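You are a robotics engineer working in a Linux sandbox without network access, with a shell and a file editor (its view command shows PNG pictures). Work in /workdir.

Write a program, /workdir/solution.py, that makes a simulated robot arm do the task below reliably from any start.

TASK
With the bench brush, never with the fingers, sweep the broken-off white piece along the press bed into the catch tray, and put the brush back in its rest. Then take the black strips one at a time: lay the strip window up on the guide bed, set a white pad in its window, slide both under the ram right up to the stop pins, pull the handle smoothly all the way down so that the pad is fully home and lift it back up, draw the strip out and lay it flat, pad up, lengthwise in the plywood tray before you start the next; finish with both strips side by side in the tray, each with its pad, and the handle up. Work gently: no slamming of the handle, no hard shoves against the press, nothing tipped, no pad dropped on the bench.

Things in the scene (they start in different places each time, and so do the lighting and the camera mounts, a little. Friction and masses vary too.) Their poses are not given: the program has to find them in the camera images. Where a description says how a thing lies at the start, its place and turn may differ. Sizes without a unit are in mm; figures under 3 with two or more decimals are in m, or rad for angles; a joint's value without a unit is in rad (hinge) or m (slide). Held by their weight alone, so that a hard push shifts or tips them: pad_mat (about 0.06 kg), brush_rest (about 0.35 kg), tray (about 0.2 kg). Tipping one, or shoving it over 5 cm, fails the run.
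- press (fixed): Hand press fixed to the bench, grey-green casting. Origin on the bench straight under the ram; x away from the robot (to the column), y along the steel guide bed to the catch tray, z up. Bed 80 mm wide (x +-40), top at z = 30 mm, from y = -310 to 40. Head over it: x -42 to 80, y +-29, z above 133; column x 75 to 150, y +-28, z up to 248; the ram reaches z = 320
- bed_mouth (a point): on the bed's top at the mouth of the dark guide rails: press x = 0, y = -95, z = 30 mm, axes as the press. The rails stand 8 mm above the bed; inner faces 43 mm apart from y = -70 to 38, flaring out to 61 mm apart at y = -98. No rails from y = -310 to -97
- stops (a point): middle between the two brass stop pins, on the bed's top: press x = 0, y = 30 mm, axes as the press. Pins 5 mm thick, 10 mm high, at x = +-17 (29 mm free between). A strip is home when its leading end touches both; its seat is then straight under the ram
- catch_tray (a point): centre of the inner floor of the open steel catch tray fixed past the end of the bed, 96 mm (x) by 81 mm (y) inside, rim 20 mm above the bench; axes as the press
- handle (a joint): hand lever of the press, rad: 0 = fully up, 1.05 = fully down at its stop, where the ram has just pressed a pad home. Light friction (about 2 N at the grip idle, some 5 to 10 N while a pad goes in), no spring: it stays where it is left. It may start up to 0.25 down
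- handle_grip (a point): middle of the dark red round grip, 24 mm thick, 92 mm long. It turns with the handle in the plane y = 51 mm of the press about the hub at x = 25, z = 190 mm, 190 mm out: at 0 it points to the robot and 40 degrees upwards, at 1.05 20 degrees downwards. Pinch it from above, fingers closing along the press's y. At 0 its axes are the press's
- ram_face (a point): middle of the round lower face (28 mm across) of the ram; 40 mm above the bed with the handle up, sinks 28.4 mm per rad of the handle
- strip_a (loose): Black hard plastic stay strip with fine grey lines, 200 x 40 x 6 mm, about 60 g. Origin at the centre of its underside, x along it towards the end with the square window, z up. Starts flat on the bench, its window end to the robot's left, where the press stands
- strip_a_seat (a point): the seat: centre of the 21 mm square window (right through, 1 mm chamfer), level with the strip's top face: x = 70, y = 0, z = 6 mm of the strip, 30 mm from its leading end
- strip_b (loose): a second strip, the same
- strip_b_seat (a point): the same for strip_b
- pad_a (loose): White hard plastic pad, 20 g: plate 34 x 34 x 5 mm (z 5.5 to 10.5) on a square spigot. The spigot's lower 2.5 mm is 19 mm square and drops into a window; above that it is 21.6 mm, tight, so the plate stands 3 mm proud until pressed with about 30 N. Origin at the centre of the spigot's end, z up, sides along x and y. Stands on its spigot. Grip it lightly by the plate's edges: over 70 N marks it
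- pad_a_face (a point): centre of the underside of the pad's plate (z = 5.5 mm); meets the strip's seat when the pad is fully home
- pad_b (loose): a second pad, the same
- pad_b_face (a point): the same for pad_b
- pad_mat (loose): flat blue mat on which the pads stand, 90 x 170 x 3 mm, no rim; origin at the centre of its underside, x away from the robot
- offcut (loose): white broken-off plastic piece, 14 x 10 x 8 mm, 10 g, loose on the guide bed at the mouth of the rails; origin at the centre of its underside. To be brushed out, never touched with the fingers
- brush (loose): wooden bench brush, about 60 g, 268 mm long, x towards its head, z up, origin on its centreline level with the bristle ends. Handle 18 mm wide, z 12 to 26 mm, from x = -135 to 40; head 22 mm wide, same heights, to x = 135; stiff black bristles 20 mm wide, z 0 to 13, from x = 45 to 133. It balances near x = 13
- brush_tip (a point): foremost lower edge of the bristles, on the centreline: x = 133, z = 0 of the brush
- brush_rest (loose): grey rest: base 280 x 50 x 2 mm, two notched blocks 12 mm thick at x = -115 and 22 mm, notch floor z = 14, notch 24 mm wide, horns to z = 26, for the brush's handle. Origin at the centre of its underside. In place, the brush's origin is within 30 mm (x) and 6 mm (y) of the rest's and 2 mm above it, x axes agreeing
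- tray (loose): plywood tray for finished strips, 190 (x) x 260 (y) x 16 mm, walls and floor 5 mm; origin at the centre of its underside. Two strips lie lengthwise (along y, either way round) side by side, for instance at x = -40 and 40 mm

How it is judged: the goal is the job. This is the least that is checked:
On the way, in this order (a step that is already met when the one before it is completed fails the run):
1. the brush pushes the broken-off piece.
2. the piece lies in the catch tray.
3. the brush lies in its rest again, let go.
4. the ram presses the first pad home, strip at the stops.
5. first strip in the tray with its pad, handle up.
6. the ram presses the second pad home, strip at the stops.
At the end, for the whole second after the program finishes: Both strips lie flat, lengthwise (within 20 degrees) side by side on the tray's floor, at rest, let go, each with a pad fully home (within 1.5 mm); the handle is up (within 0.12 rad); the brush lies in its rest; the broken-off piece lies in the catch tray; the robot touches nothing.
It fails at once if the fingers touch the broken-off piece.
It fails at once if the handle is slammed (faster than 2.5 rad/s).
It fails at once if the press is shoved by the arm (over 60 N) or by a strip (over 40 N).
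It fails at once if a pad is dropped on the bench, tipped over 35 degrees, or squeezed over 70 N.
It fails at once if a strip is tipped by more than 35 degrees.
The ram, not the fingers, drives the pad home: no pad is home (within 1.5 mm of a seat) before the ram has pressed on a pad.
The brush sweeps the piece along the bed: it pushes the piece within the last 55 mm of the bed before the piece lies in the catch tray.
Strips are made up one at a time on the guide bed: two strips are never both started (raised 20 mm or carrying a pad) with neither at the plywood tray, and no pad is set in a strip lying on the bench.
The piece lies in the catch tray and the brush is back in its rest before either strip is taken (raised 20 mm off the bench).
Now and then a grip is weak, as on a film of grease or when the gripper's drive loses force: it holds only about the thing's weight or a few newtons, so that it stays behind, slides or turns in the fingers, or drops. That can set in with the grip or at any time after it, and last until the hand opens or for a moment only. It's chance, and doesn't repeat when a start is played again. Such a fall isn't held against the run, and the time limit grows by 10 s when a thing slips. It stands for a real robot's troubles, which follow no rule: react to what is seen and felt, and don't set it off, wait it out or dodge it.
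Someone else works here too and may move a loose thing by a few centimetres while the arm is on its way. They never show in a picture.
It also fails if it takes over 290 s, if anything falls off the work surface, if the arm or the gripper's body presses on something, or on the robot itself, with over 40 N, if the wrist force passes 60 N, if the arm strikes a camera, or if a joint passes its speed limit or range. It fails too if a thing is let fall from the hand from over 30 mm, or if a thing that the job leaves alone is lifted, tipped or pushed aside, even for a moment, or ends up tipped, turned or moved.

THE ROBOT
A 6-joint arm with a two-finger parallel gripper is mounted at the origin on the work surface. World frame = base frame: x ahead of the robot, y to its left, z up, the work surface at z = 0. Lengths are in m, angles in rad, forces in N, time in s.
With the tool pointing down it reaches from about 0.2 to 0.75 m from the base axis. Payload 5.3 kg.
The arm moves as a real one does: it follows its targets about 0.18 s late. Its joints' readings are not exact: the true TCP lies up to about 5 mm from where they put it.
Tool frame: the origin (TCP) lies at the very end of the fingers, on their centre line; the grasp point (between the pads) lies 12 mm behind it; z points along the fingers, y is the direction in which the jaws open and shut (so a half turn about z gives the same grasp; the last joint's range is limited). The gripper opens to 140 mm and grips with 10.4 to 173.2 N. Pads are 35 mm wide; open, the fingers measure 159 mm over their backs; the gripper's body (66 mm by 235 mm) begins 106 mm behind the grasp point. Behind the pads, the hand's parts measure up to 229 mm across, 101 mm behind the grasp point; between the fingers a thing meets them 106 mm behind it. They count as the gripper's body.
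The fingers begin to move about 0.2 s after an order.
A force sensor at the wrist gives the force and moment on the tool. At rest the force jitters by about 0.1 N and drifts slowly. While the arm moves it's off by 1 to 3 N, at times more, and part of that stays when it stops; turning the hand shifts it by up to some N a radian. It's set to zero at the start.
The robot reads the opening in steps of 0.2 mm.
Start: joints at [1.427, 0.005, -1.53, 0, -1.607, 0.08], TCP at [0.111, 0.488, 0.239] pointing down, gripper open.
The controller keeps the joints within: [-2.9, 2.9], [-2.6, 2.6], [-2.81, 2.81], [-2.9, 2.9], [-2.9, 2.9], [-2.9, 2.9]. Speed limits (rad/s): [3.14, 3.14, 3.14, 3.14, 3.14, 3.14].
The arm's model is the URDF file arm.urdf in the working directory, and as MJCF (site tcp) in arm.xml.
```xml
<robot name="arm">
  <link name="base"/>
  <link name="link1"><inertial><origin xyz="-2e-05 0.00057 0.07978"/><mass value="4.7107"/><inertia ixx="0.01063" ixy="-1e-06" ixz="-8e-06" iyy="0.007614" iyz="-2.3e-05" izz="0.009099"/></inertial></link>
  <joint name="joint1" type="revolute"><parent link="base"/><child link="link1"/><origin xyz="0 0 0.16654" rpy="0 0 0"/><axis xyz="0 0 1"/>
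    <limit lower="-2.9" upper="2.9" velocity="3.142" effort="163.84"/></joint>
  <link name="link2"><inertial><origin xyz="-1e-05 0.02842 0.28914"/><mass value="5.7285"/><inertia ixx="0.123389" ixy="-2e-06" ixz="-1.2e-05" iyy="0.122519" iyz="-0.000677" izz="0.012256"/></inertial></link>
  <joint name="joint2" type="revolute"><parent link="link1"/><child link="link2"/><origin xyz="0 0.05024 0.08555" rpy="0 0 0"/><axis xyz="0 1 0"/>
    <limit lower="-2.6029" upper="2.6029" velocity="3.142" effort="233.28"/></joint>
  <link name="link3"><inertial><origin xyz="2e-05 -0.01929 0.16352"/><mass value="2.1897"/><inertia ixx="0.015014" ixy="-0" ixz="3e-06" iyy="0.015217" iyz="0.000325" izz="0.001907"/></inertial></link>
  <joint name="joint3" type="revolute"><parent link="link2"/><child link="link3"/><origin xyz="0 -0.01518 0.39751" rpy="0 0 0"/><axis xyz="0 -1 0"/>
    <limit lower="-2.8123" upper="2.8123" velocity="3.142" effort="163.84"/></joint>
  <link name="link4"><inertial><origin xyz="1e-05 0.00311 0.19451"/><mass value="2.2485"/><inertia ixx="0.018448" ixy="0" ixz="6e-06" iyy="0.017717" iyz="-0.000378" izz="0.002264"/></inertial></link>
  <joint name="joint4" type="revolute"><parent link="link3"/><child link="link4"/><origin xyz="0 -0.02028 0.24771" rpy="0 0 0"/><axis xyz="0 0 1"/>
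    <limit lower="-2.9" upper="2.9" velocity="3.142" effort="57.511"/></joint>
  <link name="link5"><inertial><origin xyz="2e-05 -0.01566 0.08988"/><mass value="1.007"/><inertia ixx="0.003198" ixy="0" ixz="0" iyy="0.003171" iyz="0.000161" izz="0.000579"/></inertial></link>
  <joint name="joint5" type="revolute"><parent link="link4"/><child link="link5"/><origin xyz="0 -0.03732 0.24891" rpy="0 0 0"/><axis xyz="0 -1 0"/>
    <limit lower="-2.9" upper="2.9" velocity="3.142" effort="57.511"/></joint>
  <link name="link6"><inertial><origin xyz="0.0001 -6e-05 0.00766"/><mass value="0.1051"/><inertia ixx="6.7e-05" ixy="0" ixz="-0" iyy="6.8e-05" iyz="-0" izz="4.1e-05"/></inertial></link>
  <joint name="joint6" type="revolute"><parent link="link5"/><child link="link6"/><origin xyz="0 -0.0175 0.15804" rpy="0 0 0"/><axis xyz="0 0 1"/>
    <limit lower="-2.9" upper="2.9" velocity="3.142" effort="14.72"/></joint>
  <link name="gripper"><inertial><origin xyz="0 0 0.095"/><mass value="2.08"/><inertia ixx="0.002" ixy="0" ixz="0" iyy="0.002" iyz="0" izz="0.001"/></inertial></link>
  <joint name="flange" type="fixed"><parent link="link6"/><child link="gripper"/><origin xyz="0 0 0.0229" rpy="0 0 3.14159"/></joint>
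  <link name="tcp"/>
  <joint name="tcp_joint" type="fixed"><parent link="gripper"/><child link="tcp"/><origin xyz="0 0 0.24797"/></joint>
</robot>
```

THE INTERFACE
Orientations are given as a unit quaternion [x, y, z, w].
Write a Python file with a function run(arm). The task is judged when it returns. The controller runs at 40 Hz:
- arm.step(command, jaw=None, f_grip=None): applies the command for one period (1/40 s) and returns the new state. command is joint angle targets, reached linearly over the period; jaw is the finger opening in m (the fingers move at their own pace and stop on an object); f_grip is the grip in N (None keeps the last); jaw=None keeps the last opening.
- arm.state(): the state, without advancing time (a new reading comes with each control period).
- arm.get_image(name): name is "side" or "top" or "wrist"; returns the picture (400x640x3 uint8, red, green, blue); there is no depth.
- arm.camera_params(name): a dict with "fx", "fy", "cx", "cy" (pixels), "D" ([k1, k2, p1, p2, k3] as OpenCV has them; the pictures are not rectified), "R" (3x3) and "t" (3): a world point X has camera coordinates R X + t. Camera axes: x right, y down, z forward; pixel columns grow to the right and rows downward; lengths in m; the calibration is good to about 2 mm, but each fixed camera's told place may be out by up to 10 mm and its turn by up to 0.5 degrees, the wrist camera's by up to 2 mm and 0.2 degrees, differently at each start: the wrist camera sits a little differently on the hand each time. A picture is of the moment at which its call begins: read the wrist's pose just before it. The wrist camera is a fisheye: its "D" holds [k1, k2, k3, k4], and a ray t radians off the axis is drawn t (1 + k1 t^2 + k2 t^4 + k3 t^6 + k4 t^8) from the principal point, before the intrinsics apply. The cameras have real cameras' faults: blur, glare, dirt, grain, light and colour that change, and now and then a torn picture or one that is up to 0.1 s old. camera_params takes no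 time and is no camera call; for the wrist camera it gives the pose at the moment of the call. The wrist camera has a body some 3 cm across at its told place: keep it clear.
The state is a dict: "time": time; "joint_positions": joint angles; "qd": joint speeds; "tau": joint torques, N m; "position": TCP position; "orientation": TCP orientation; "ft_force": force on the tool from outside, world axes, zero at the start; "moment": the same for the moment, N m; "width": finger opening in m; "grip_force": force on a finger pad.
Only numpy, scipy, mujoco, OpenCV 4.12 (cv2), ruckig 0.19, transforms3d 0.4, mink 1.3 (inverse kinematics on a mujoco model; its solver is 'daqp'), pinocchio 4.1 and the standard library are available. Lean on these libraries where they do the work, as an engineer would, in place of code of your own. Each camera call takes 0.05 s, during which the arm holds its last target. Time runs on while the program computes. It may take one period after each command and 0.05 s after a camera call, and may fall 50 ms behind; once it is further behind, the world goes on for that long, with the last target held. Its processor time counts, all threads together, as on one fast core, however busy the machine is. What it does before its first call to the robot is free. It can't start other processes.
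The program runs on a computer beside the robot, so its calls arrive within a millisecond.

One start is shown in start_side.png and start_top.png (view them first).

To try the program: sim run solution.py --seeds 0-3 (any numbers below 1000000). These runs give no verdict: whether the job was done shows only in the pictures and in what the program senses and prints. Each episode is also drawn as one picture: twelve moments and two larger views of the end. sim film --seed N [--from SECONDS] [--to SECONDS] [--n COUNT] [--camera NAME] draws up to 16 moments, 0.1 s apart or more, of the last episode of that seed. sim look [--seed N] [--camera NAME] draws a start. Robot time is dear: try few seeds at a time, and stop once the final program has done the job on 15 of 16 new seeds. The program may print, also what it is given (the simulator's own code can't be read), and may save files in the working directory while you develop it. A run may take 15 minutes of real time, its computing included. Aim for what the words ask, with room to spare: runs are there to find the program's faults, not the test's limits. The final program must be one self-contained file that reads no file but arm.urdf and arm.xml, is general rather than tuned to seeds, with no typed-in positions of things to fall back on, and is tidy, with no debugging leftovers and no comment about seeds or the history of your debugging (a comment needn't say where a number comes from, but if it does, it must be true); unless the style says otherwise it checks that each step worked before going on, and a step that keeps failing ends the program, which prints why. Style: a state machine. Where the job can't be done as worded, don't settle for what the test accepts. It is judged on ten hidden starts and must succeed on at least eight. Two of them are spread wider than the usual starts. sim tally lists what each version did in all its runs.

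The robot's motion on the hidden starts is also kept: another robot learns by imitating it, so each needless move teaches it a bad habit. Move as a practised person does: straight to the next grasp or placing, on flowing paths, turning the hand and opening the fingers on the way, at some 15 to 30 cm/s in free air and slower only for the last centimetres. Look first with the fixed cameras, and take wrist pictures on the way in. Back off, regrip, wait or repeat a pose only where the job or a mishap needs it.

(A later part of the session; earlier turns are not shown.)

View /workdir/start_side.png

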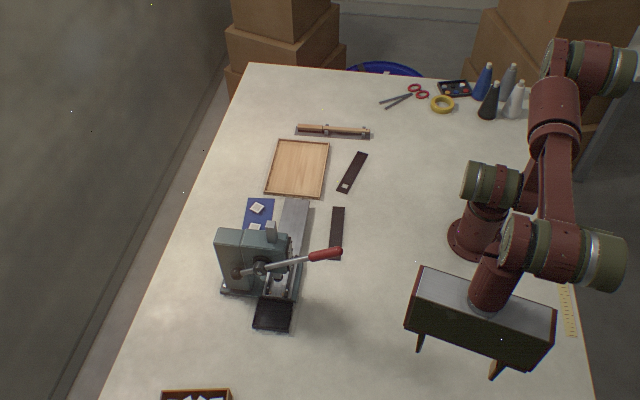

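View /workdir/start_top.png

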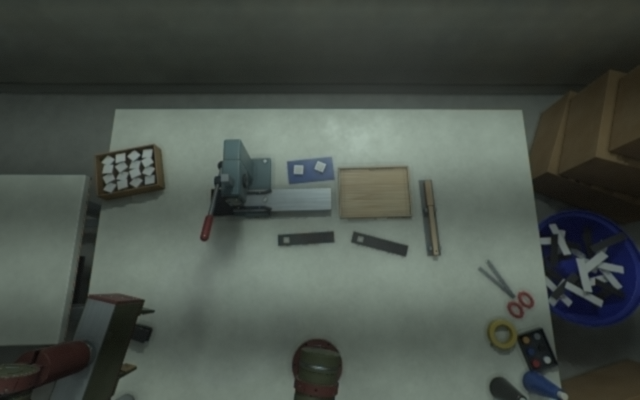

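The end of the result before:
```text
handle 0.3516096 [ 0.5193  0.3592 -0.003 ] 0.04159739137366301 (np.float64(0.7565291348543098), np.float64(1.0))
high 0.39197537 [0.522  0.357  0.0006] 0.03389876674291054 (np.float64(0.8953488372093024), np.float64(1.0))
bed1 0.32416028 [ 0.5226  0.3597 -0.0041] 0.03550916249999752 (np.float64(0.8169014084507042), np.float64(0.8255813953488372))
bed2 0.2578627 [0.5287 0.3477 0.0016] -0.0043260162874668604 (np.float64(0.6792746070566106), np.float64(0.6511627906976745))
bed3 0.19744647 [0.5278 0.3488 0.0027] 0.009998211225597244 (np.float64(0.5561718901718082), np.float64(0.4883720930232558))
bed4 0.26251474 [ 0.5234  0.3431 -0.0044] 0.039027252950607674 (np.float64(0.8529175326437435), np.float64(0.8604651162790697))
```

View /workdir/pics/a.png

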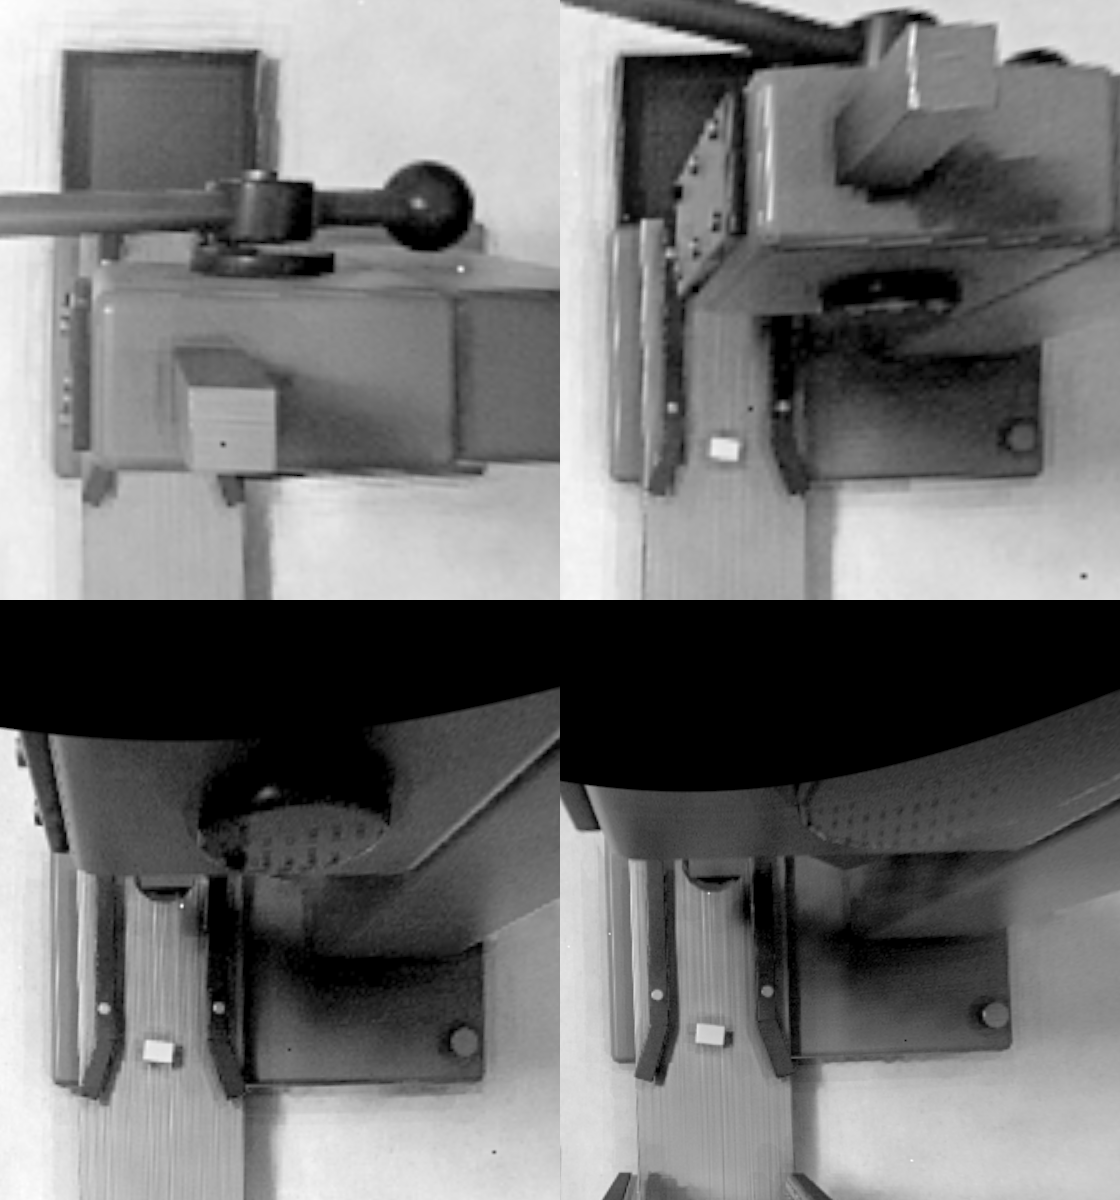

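```bash
cd /workdir; cat > dev/meas.py <<'E'
exec(open('dev/p1_vision.py').read())
import pickle
shots,log=pickle.load(open('data/survey.pkl','rb'))
P=frame(.5222,.3575,-.001,.035)
out=[]
for n,s,p,im in shots:
    if n not in('bed2','bed3','strip','pad'):continue
    v=View(im,p,True)
    c=.00025;xs=np.arange(-.07,.17,c);ys=np.arange(0,-.125,-c)
    pl,_=v.plan('light',P@frame(z=.03),xs,ys);pl=(255*(pl/pl.max())**.6).astype(np.uint8).T.copy();pl=cv2.cvtColor(pl,8)
    for x in range(-60,170,10):
        for y in range(-120,0,10): cv2.circle(pl,(round((x+70)*4),-y*4),1,(0,0,255) if x%50 or y%50 else (0,255,255),-1)
    cv2.putText(pl,n+str(np.round(apply(np.linalg.inv(P),v.eye)*1e3)),(500,480),0,.6,(255,0,0));out.append(pl)
cv2.imwrite('pics/a.png',np.vstack([np.hstack(out[:2]),np.hstack(out[2:])]))
E
python dev/meas.py
```

View /workdir/pics/a.png

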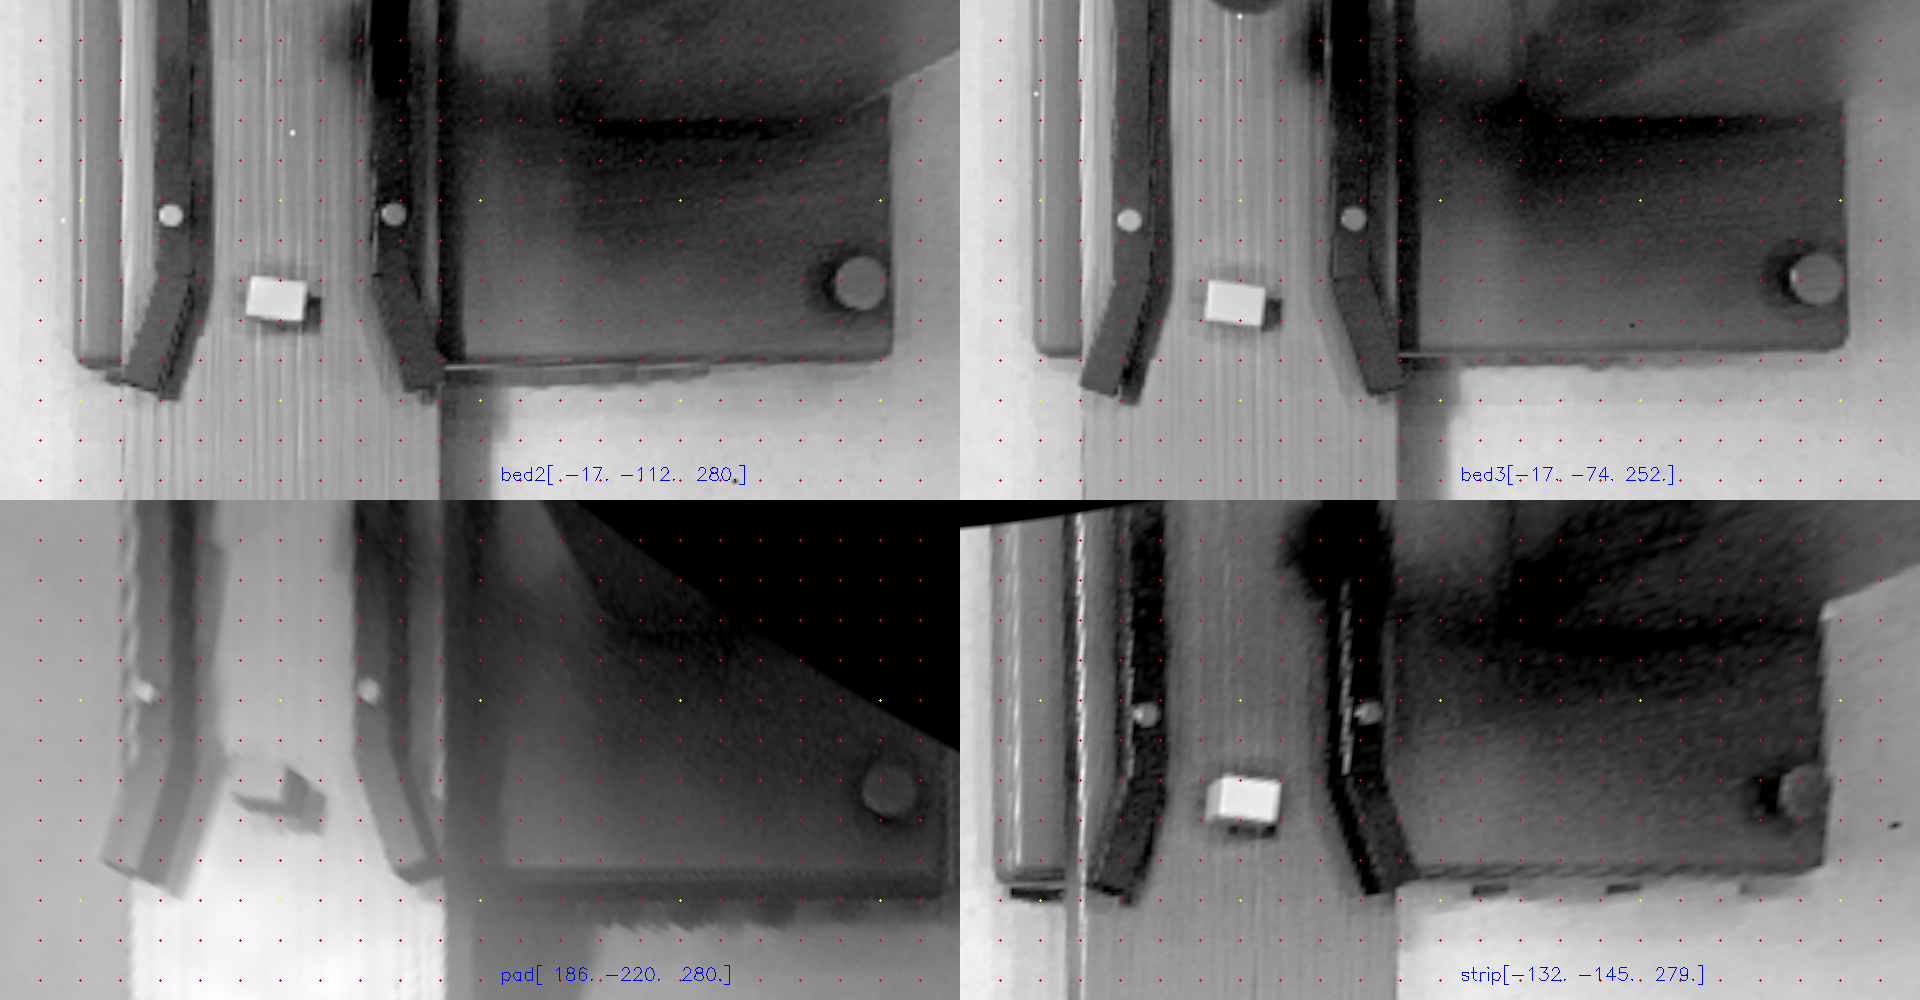

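```bash
cd /workdir; cat > dev/fing.py <<'E'
exec(open('dev/p1_vision.py').read())
import pickle
from scipy.optimize import least_squares
np.set_printoptions(precision=2,suppress=True,linewidth=200)
def hand(st):
    T=np.eye(4);T[:3,:3]=Rotation.from_quat(st['orientation']).as_matrix()@np.diag([1,-1,-1]);T[:3,3]=st['position'];return T
def model(g,h=70):
    yo,X0,b0,b1,r0,r1=g
    return Model('light',2,mirrored([((11,h+yo,0),(-13,h+yo,0),-1),((X0,h+7.5,0),(X0,h+3,0),1),((X0,h+b1,45),(X0,h+b0,3),1),((r0,h+yo,2),(r1,h+yo,22),-1)],1))
def model(g,h=70):
    yo,X0,b0,b1,r0,r1=g
    return Model('light',2,mirrored([((-13,h+yo,0),(11,h+yo,0),-1),((X0,h+3,0),(X0,h+7.5,0),-1),((X0,h+b0,3),(X0,h+b1,45),-1),((r1,h+yo,22),(r0,h+yo,2),-1)],1))
V=[]
for s in range(20):
    d=pickle.load(open(f'data/cap{s}.pkl','rb'));V.append((View(d['wrist'][1][0],d['wrist'][0],True),hand(d['state'])))
g=np.array([.3,16,8,14,-16,-16.])
for it in range(4):
    m=model(g);obs=[];offs=[]
    for v,H in V:
        f=v.fit(m,H,(.003,.003,.003,0,0,0),(4,3,2));offs.append(np.r_[between(H,f.pose)[:3,3]*1e3,f.support])
        px,left,off,w,_=v.edges(m,f.pose,3);obs.append((px+left*off[:,None],left,w))
    n=len(m.points);cnt=np.bincount(m.owner)
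    def pts(g):
        yo,X0,b0,b1,r0,r1=g;h=70
        E=mirrored([((-13,h+yo,0),(11,h+yo,0),-1),((X0,h+3,0),(X0,h+7.5,0),-1),((X0,h+b0,3),(X0,h+b1,45),-1),((r1,h+yo,22),(r0,h+yo,2),-1)],1)
        return np.vstack([np.array(a)+np.outer((np.arange(c)+1)/(c+1),np.array(b)-np.array(a)) for (a,b,_),c in zip(E,cnt)])*MM
    def res(x):
        P=pts(x[:6]);o=x[6:].reshape(-1,3)
        return np.concatenate([((v.project(apply(H,P+oo*MM))-q)*l).sum(1)*w for (v,H),oo,(q,l,w) in zip(V,o,obs)]+[o.mean(0)*100])
    r=least_squares(res,np.r_[g,np.array(offs)[:,:3].ravel()],loss='cauchy',f_scale=.5);g=r.x[:6];print(g,np.median(np.abs(r.fun)))
print(np.array(offs))
v,H=V[0];f=v.fit(m,H,(.003,.003,.003,0,0,0));big=cv2.resize(v.image.astype(np.uint8),None,fx=5,fy=5,interpolation=cv2.INTER_CUBIC)
for u in v.project(apply(f.pose,m.points)):cv2.circle(big,tuple(np.int32((u+.5)*5)),2,(255,0,0),-1)
cv2.imwrite('pics/a.png',big[1000:1450,900:2500,::-1])
shots,log=pickle.load(open('data/survey.pkl','rb'))
for n,s,p,im in shots:
    v=View(im,p,True);H=hand(s);f=v.fit(model(g,s['width']*500),H,(.003,.003,.003,0,0,0),(4,3,2));print(n,s['width'],between(H,f.pose)[:3,3]*1e3,f.support)
E
python dev/fing.py
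```

View /workdir/pics/a.png

```text
[  0.87  16.35   9.68  12.28 -17.02 -16.75] 0.17194513353982133
[  0.87  16.32   9.65  12.55 -17.04 -16.72] 0.17016059410696927
[  0.87  16.32   9.64  12.57 -17.04 -16.72] 0.16755464006493578
[  0.87  16.32   9.64  12.57 -17.04 -16.72] 0.16785192316058464
[[-0.8  -1.33  0.15  0.99]
 [-0.48  0.52 -0.16  1.  ]
 [-1.16 -1.17 -0.59  1.  ]
 [ 0.42 -0.85  0.43  1.  ]
 [ 0.71 -0.93 -1.64  0.95]
 [ 1.76 -1.27 -1.31  1.  ]
 [ 0.21 -1.4   1.02  1.  ]
 [ 0.24 -0.46  0.18  1.  ]
 [-0.25 -0.17  0.14  1.  ]
 [ 0.47 -1.74 -0.01  1.  ]
 [-0.82  0.46 -1.22  1.  ]
 [-1.24 -1.58 -0.65  0.89]
 [ 0.86 -0.53  0.73  1.  ]
 [ 0.39 -1.95  0.4   1.  ]
 [-0.54 -1.19 -0.1   1.  ]
 [ 0.37  1.09  0.94  1.  ]
 [-0.82 -0.5   0.78  1.  ]
 [ 1.52 -0.55  0.87  0.95]
 [-0.83 -1.06  0.79  1.  ]
 [-0.07  0.33 -0.63  1.  ]]
start 0.140379 [-0.65  0.48 -0.67] 1.0
handle 0.139941 [-0.6   0.47 -0.49] 1.0
high 0.139941 [-0.51  0.42 -0.32] 0.8936170212765957
bed1 0.139941 [-0.58  0.67 -0.07] 0.638176923815571
bed2 0.07008 [-1.26  0.44 -2.93] 0.8936170212765957
bed3 0.07008 [-1.21  0.52 -2.58] 0.9195209385408766
bed4 0.07008 [-1.27  0.44 -3.06] 0.9638952641245272
pad 0.07008 [-1.17  0.46 -2.65] 0.9148936170212766
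strip 0.07008 [-1.25  0.47 -2.89] 1.0
strip2 0.07008 [-1.23  0.42 -3.02] 1.0
tray 0.07008 [-1.27  0.48 -3.03] 1.0
brush 0.07008 [-1.16  0.43 -2.69] 0.9493555698335805
brush2 0.07008 [-1.15  0.4  -1.92] 0.7553191489361702
bench 0.040077 [-1.53  0.58 -3.32] 1.0
touch 0.040077 [-1.39  0.78 -2.8 ] 0.9926493580649771
jaw 0.000438 [-1.97  0.53 -1.22] 0.5723726988067713
jaw 0.139941 [-0.62  0.5  -0.8 ] 0.8936170212765957
```

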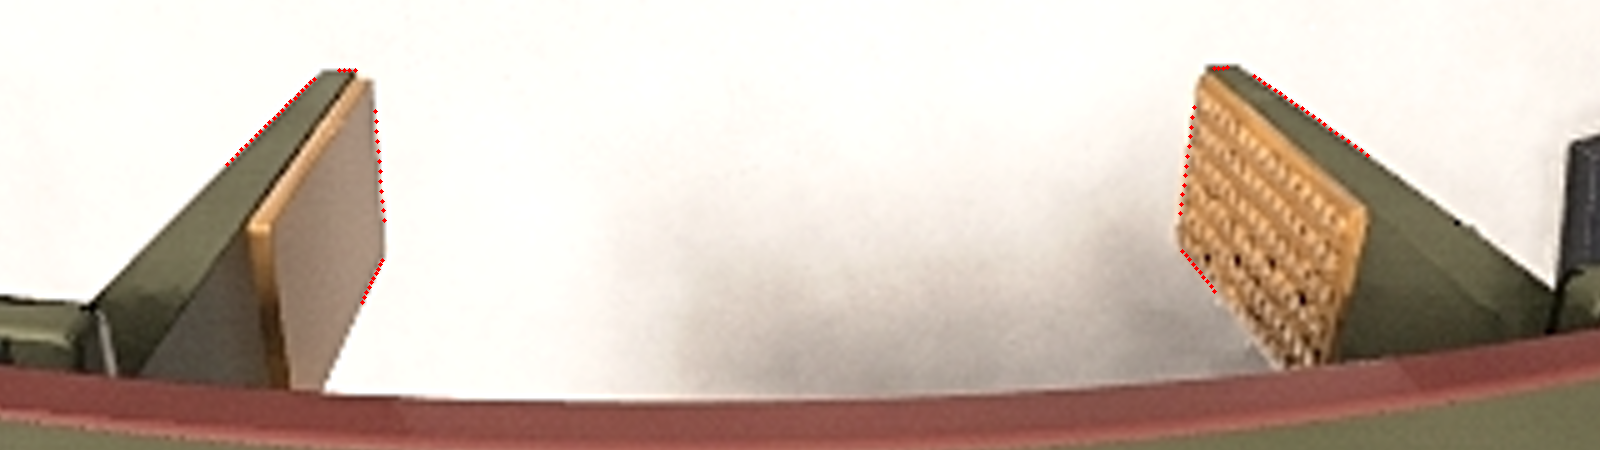

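```bash
cd /workdir; cat > dev/p2_models.py <<'E'
def either_way(model):
    """The same edges, lighter or darker: for glare and for unusual backgrounds."""
    twin = copy(model)
    twin.signs = 0 * model.signs
    return twin


def finger_edges(half):
    return [((-13, half + 0.9, 0), (11, half + 0.9, 0), -1), ((16.3, half + 3, 0), (16.3, half + 7.5, 0), -1),
            ((16.3, half + 9.6, 3), (16.3, half + 12.6, 45), -1), ((-16.7, half + 0.9, 22), (-17, half + 0.9, 2), -1)]


OPEN_FINGERS = Model("light", 2, mirrored(finger_edges(70), 1))
STRIP_RIM = rectangle(100, 20, 5, -1)
STRIP = Model("light", 7, STRIP_RIM + rectangle(10.5, 10.5, 4, 1, x=70))
PADDED_STRIP = Model("light", 7, mirrored(outline([(-100, -20), (40, -20)], 5, -1), 1) + STRIP_RIM[1::2] * 2)
PAD = Model("white", 3, rectangle(17, 17, 10.3, 1))
MAT = Model("blue", 12, rectangle(45, 85, 3, 1))
TRAY = Model("wood", 14, rectangle(95, 130, 12, 1))
REST = Model("light", 9, rectangle(140, 25, 2, -1))
BRUSH = Model("wood", 7, mirrored(outline([(-135, -9), (38, -9)], 24, 1) + outline([(42, -11), (135, -11)], 24, 1), 1)
              + outline([(135, -9), (135, 9)], 25, 1) + outline([(-135, 7), (-135, -7)], 25, 1))
BED_RIM = outline([(-40, -105), (-40, -310), (40, -310), (40, -105)], 30, 0)
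BASE_RIM = (outline([(-55, 0), (-55, -88)], 8, -1) + outline([(-54, -90), (-43, -90)], 10, -1)
            + outline([(65, -90), (165, -90), (165, -35)], 13, -1))
RAIL = (outline([(21.5, -15), (21.5, -70), (30.5, -98)], 35, -1)
        + outline([(30.5, -98), (39, -95)], 38, -1) + outline([(30.5, -68), (30.5, -15)], 38, -1)
        + outline([(24.7, -57), (28.9, -57), (28.9, -52.5), (24.7, -52.5), (24.7, -57)], 39, 1))
PRESS_NEAR = Model("light", 6, mirrored(RAIL, 0) + BED_RIM + BASE_RIM)
PRESS_FROM_TOP = Model("light", 10, BED_RIM + BASE_RIM + outline([(-55, 42), (-55, 0)], 5, -1)
                       + outline([(-50, 124), (-50, 46)], 5, -1))
PRESS_FROM_SIDE = Model("light", 10, outline([(50, 50), (50, 126), (-50, 126), (-50, 46)], 8, -1)
                        + outline([(165, 42), (55, 42)], 2, -1) + outline([(-55, 42), (-55, -88)], 4, -1)
                        + outline([(-40, -130), (-40, -310), (40, -310)], 30, 0))
E
cat > dev/build.sh <<'E'
cd /workdir; python - <<'P'
import os
s=open('dev/p1_vision.py').read().replace('#MODELS\n',open('dev/p2_models.py').read())
open('dev/vis.py','w').write(s)
if os.path.exists('dev/p3_job.py'):
    s+=open('dev/p3_job.py').read(); open('solution.py','w').write(s)
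    if os.path.exists('dev/p4_log.py'): open('dev/logged.py','w').write(s+open('dev/p4_log.py').read())
P
E
sed -i 's/^from collections import namedtuple/from collections import namedtuple\nfrom copy import copy/' dev/p1_vision.py; sh dev/build.sh
cat > dev/coarse.py <<'E'
exec(open('dev/vis.py').read())
import pickle,time
np.set_printoptions(precision=3,suppress=True,linewidth=220)
def turns(lim,step): return np.radians(np.arange(-lim,lim+.1,step))
FLAT=(.02,.02,0,.2,0,0)
ims=[]
def draw(big,v,m,T,c=(255,0,0)):
    for u in v.project(apply(T,m.points)):cv2.circle(big,tuple(np.int32((u+.5)*2)),1,c,-1)
for s in range(20):
    d=pickle.load(open(f'data/cap{s}.pkl','rb'));t0=time.process_time()
    top,side=[View(np.median(d[n][1],0),d[n][0]) for n in('top','side')]
    o=f'{s:2d}';B=[cv2.resize(v.image.astype(np.uint8),None,fx=2,fy=2,interpolation=cv2.INTER_CUBIC) for v in(top,side)]
    PP=[]
    for k,(nm,v,m,yaw,tt,n,ap) in enumerate([('P',top,PRESS_FROM_TOP,0,turns(24,3),2,.05),('Ps',side,PRESS_FROM_SIDE,0,turns(24,3),2,.05),('S',top,STRIP,QUARTER,turns(60,4),3,.11),('T',top,TRAY,0,turns(45,3),2,.1),('B',top,BRUSH,0,turns(45,3),2,.1),('M',top,MAT,0,turns(60,5),2,.1)]):
        reach=(.3,.55) if yaw==0 else (.55,.3)
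        r=v.search(m,frame(.5,0,0,yaw),reach,tt,.004,n,ap);o+=f' | {nm} '+' '.join('%.2f'%x[0] for x in r)
        for sc,g in r[:-1]:
            f=v.fit(m,g,FLAT,(2,1.5));o+=' s%.2f'%f.support;draw(B[v is side],v,m,f.pose)
        if nm[0]=='P':PP.append(f.pose)
        if nm=='M':
            r=v.search(PAD,f.pose@frame(z=.003),(.04,.08),turns(45,10),.002,3,.04);o+=f' | pad '+' '.join('%.2f'%x[0] for x in r)
            for sc,g in r[:2]: draw(B[0],v,PAD,v.fit(PAD,g,FLAT,(2,1.5)).pose)
    print(o,(PP[1]-PP[0])[:2,3],'%.3f %.3f'%(heading(PP[0]),heading(PP[1])),'%.2fs'%(time.process_time()-t0))
    ims.append(np.hstack([B[0][240:620,330:940],B[1][400:780,360:700]]))
for k in range(2):cv2.imwrite(f'pics/{"ab"[k]}.png',np.vstack([np.hstack(ims[i:i+2]) for i in range(k*10,k*10+8,2)])[...,::-1])
E
OMP_NUM_THREADS=1 OPENBLAS_NUM_THREADS=1 python dev/coarse.py
```

View /workdir/pics/a.png

```text
 0 | P 0.39 0.36 s0.56 | Ps 0.73 0.45 s0.87 | S 0.84 0.77 0.42 s1.00 s1.00 | T 0.77 0.41 s0.04 | B 0.79 0.47 s0.13 | M 0.80 0.38 s0.47 | pad 0.72 0.60 0.03 [-0.014  0.024] -0.041 -0.057 0.43s
 1 | P 0.52 0.38 s0.71 | Ps 0.69 0.44 s0.93 | S 0.81 0.80 0.47 s1.00 s1.00 | T 0.78 0.38 s0.08 | B 0.79 0.49 s0.14 | M 0.86 0.45 s0.59 | pad 0.67 0.67 0.04 [0.003 0.   ] 0.028 0.029 0.53s
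 2 | P 0.48 0.39 s0.78 | Ps 0.74 0.50 s0.91 | S 0.85 0.85 0.44 s1.00 s1.00 | T 0.75 0.38 s0.20 | B 0.71 0.43 s0.16 | M 0.83 0.35 s0.78 | pad 0.65 0.64 0.03 [0.003 0.011] -0.036 -0.073 0.54s
 3 | P 0.53 0.45 s0.68 | Ps 0.72 0.52 s0.63 | S 0.83 0.80 0.47 s1.00 s1.00 | T 0.76 0.41 s0.07 | B 0.78 0.46 s0.15 | M 0.86 0.36 s0.66 | pad 0.68 0.68 0.07 [0.006 0.024] 0.050 -0.050 0.55s
 4 | P 0.50 0.37 s0.80 | Ps 0.64 0.41 s0.88 | S 0.84 0.82 0.54 s1.00 s1.00 | T 0.77 0.33 s0.09 | B 0.77 0.45 s0.11 | M 0.86 0.43 s0.39 | pad 0.67 0.66 0.07 [0.003 0.008] -0.066 -0.048 0.50s
 5 | P 0.60 0.47 s0.92 | Ps 0.83 0.56 s0.86 | S 0.86 0.86 0.46 s1.00 s1.00 | T 0.77 0.32 s0.10 | B 0.79 0.46 s0.15 | M 0.86 0.39 s0.57 | pad 0.68 0.66 0.02 [0.002 0.023] -0.033 -0.028 0.42s
 6 | P 0.48 0.42 s0.84 | Ps 0.65 0.48 s0.76 | S 0.82 0.79 0.49 s1.00 s1.00 | T 0.76 0.40 s0.21 | B 0.70 0.41 s0.14 | M 0.83 0.34 s0.61 | pad 0.64 0.63 0.07 [0.007 0.009] -0.015 -0.044 0.52s
 7 | P 0.57 0.44 s0.90 | Ps 0.77 0.49 s0.68 | S 0.86 0.85 0.57 s1.00 s1.00 | T 0.79 0.42 s0.16 | B 0.78 0.45 s0.12 | M 0.82 0.36 s0.32 | pad 0.66 0.66 0.05 [-0.003  0.013] -0.027 -0.109 0.54s
 8 | P 0.54 0.49 s0.92 | Ps 0.73 0.52 s0.95 | S 0.84 0.84 0.54 s1.00 s1.00 | T 0.78 0.39 s0.13 | B 0.73 0.43 s0.15 | M 0.87 0.39 s0.75 | pad 0.65 0.64 0.01 [-0.008 -0.006] 0.017 0.011 0.61s
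 9 | P 0.51 0.41 s0.81 | Ps 0.70 0.43 s0.96 | S 0.86 0.85 0.52 s1.00 s1.00 | T 0.68 0.29 s0.02 | B 0.69 0.41 s0.10 | M 0.82 0.38 s0.58 | pad 0.69 0.60 0.03 [-0.013  0.035] 0.034 0.024 0.53s
10 | P 0.54 0.40 s0.82 | Ps 0.60 0.37 s0.86 | S 0.81 0.80 0.47 s1.00 s1.00 | T 0.76 0.35 s0.02 | B 0.74 0.44 s0.12 | M 0.87 0.42 s0.59 | pad 0.68 0.68 0.04 [-0.003  0.033] -0.052 -0.049 0.57s
11 | P 0.54 0.37 s0.83 | Ps 0.65 0.41 s1.00 | S 0.83 0.81 0.46 s1.00 s1.00 | T 0.68 0.37 s0.00 | B 0.71 0.43 s0.06 | M 0.81 0.36 s0.34 | pad 0.70 0.69 0.04 [0.022 0.002] -0.052 -0.056 0.44s
12 | P 0.55 0.42 s0.79 | Ps 0.64 0.41 s0.68 | S 0.85 0.85 0.57 s1.00 s1.00 | T 0.77 0.36 s0.14 | B 0.70 0.40 s0.11 | M 0.86 0.39 s0.69 | pad 0.65 0.64 0.12 [0.    0.004] -0.032 -0.064 0.52s
13 | P 0.55 0.47 s0.85 | Ps 0.75 0.46 s0.91 | S 0.85 0.82 0.48 s1.00 s1.00 | T 0.75 0.32 s0.15 | B 0.72 0.42 s0.11 | M 0.82 0.31 s0.58 | pad 0.65 0.65 0.03 [-0.017  0.013] -0.014 -0.041 0.47s
14 | P 0.50 0.38 s0.82 | Ps 0.80 0.54 s0.74 | S 0.82 0.79 0.47 s1.00 s1.00 | T 0.70 0.29 s0.00 | B 0.74 0.43 s0.08 | M 0.83 0.40 s0.43 | pad 0.65 0.64 0.02 [ 0.01  -0.008] 0.040 0.040 0.35s
15 | P 0.59 0.49 s0.89 | Ps 0.67 0.50 s0.82 | S 0.85 0.84 0.54 s1.00 s1.00 | T 0.76 0.37 s0.07 | B 0.75 0.46 s0.09 | M 0.85 0.38 s0.44 | pad 0.66 0.65 0.07 [-0.006  0.003] -0.052 -0.049 0.43s
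16 | P 0.53 0.41 s0.78 | Ps 0.73 0.45 s0.80 | S 0.85 0.84 0.55 s1.00 s1.00 | T 0.72 0.38 s0.09 | B 0.67 0.39 s0.10 | M 0.83 0.37 s0.53 | pad 0.66 0.66 0.04 [0.015 0.003] -0.009 -0.008 0.42s
17 | P 0.59 0.41 s0.92 | Ps 0.70 0.45 s0.87 | S 0.85 0.85 0.47 s1.00 s1.00 | T 0.79 0.38 s0.13 | B 0.75 0.46 s0.08 | M 0.87 0.39 s0.51 | pad 0.69 0.68 0.08 [0.01 0.  ] -0.019 -0.020 0.51s
18 | P 0.48 0.41 s0.37 | Ps 0.75 0.49 s0.87 | S 0.87 0.87 0.54 s1.00 s1.00 | T 0.78 0.35 s0.04 | B 0.75 0.45 s0.07 | M 0.88 0.46 s0.39 | pad 0.66 0.66 0.05 [-0.007  0.021] 0.002 -0.081 0.51s
19 | P 0.55 0.40 s0.84 | Ps 0.70 0.44 s0.78 | S 0.85 0.85 0.54 s1.00 s1.00 | T 0.77 0.42 s0.07 | B 0.72 0.45 s0.10 | M 0.86 0.39 s0.66 | pad 0.67 0.66 0.01 [ 0.006 -0.004] -0.032 -0.035 0.57s
```

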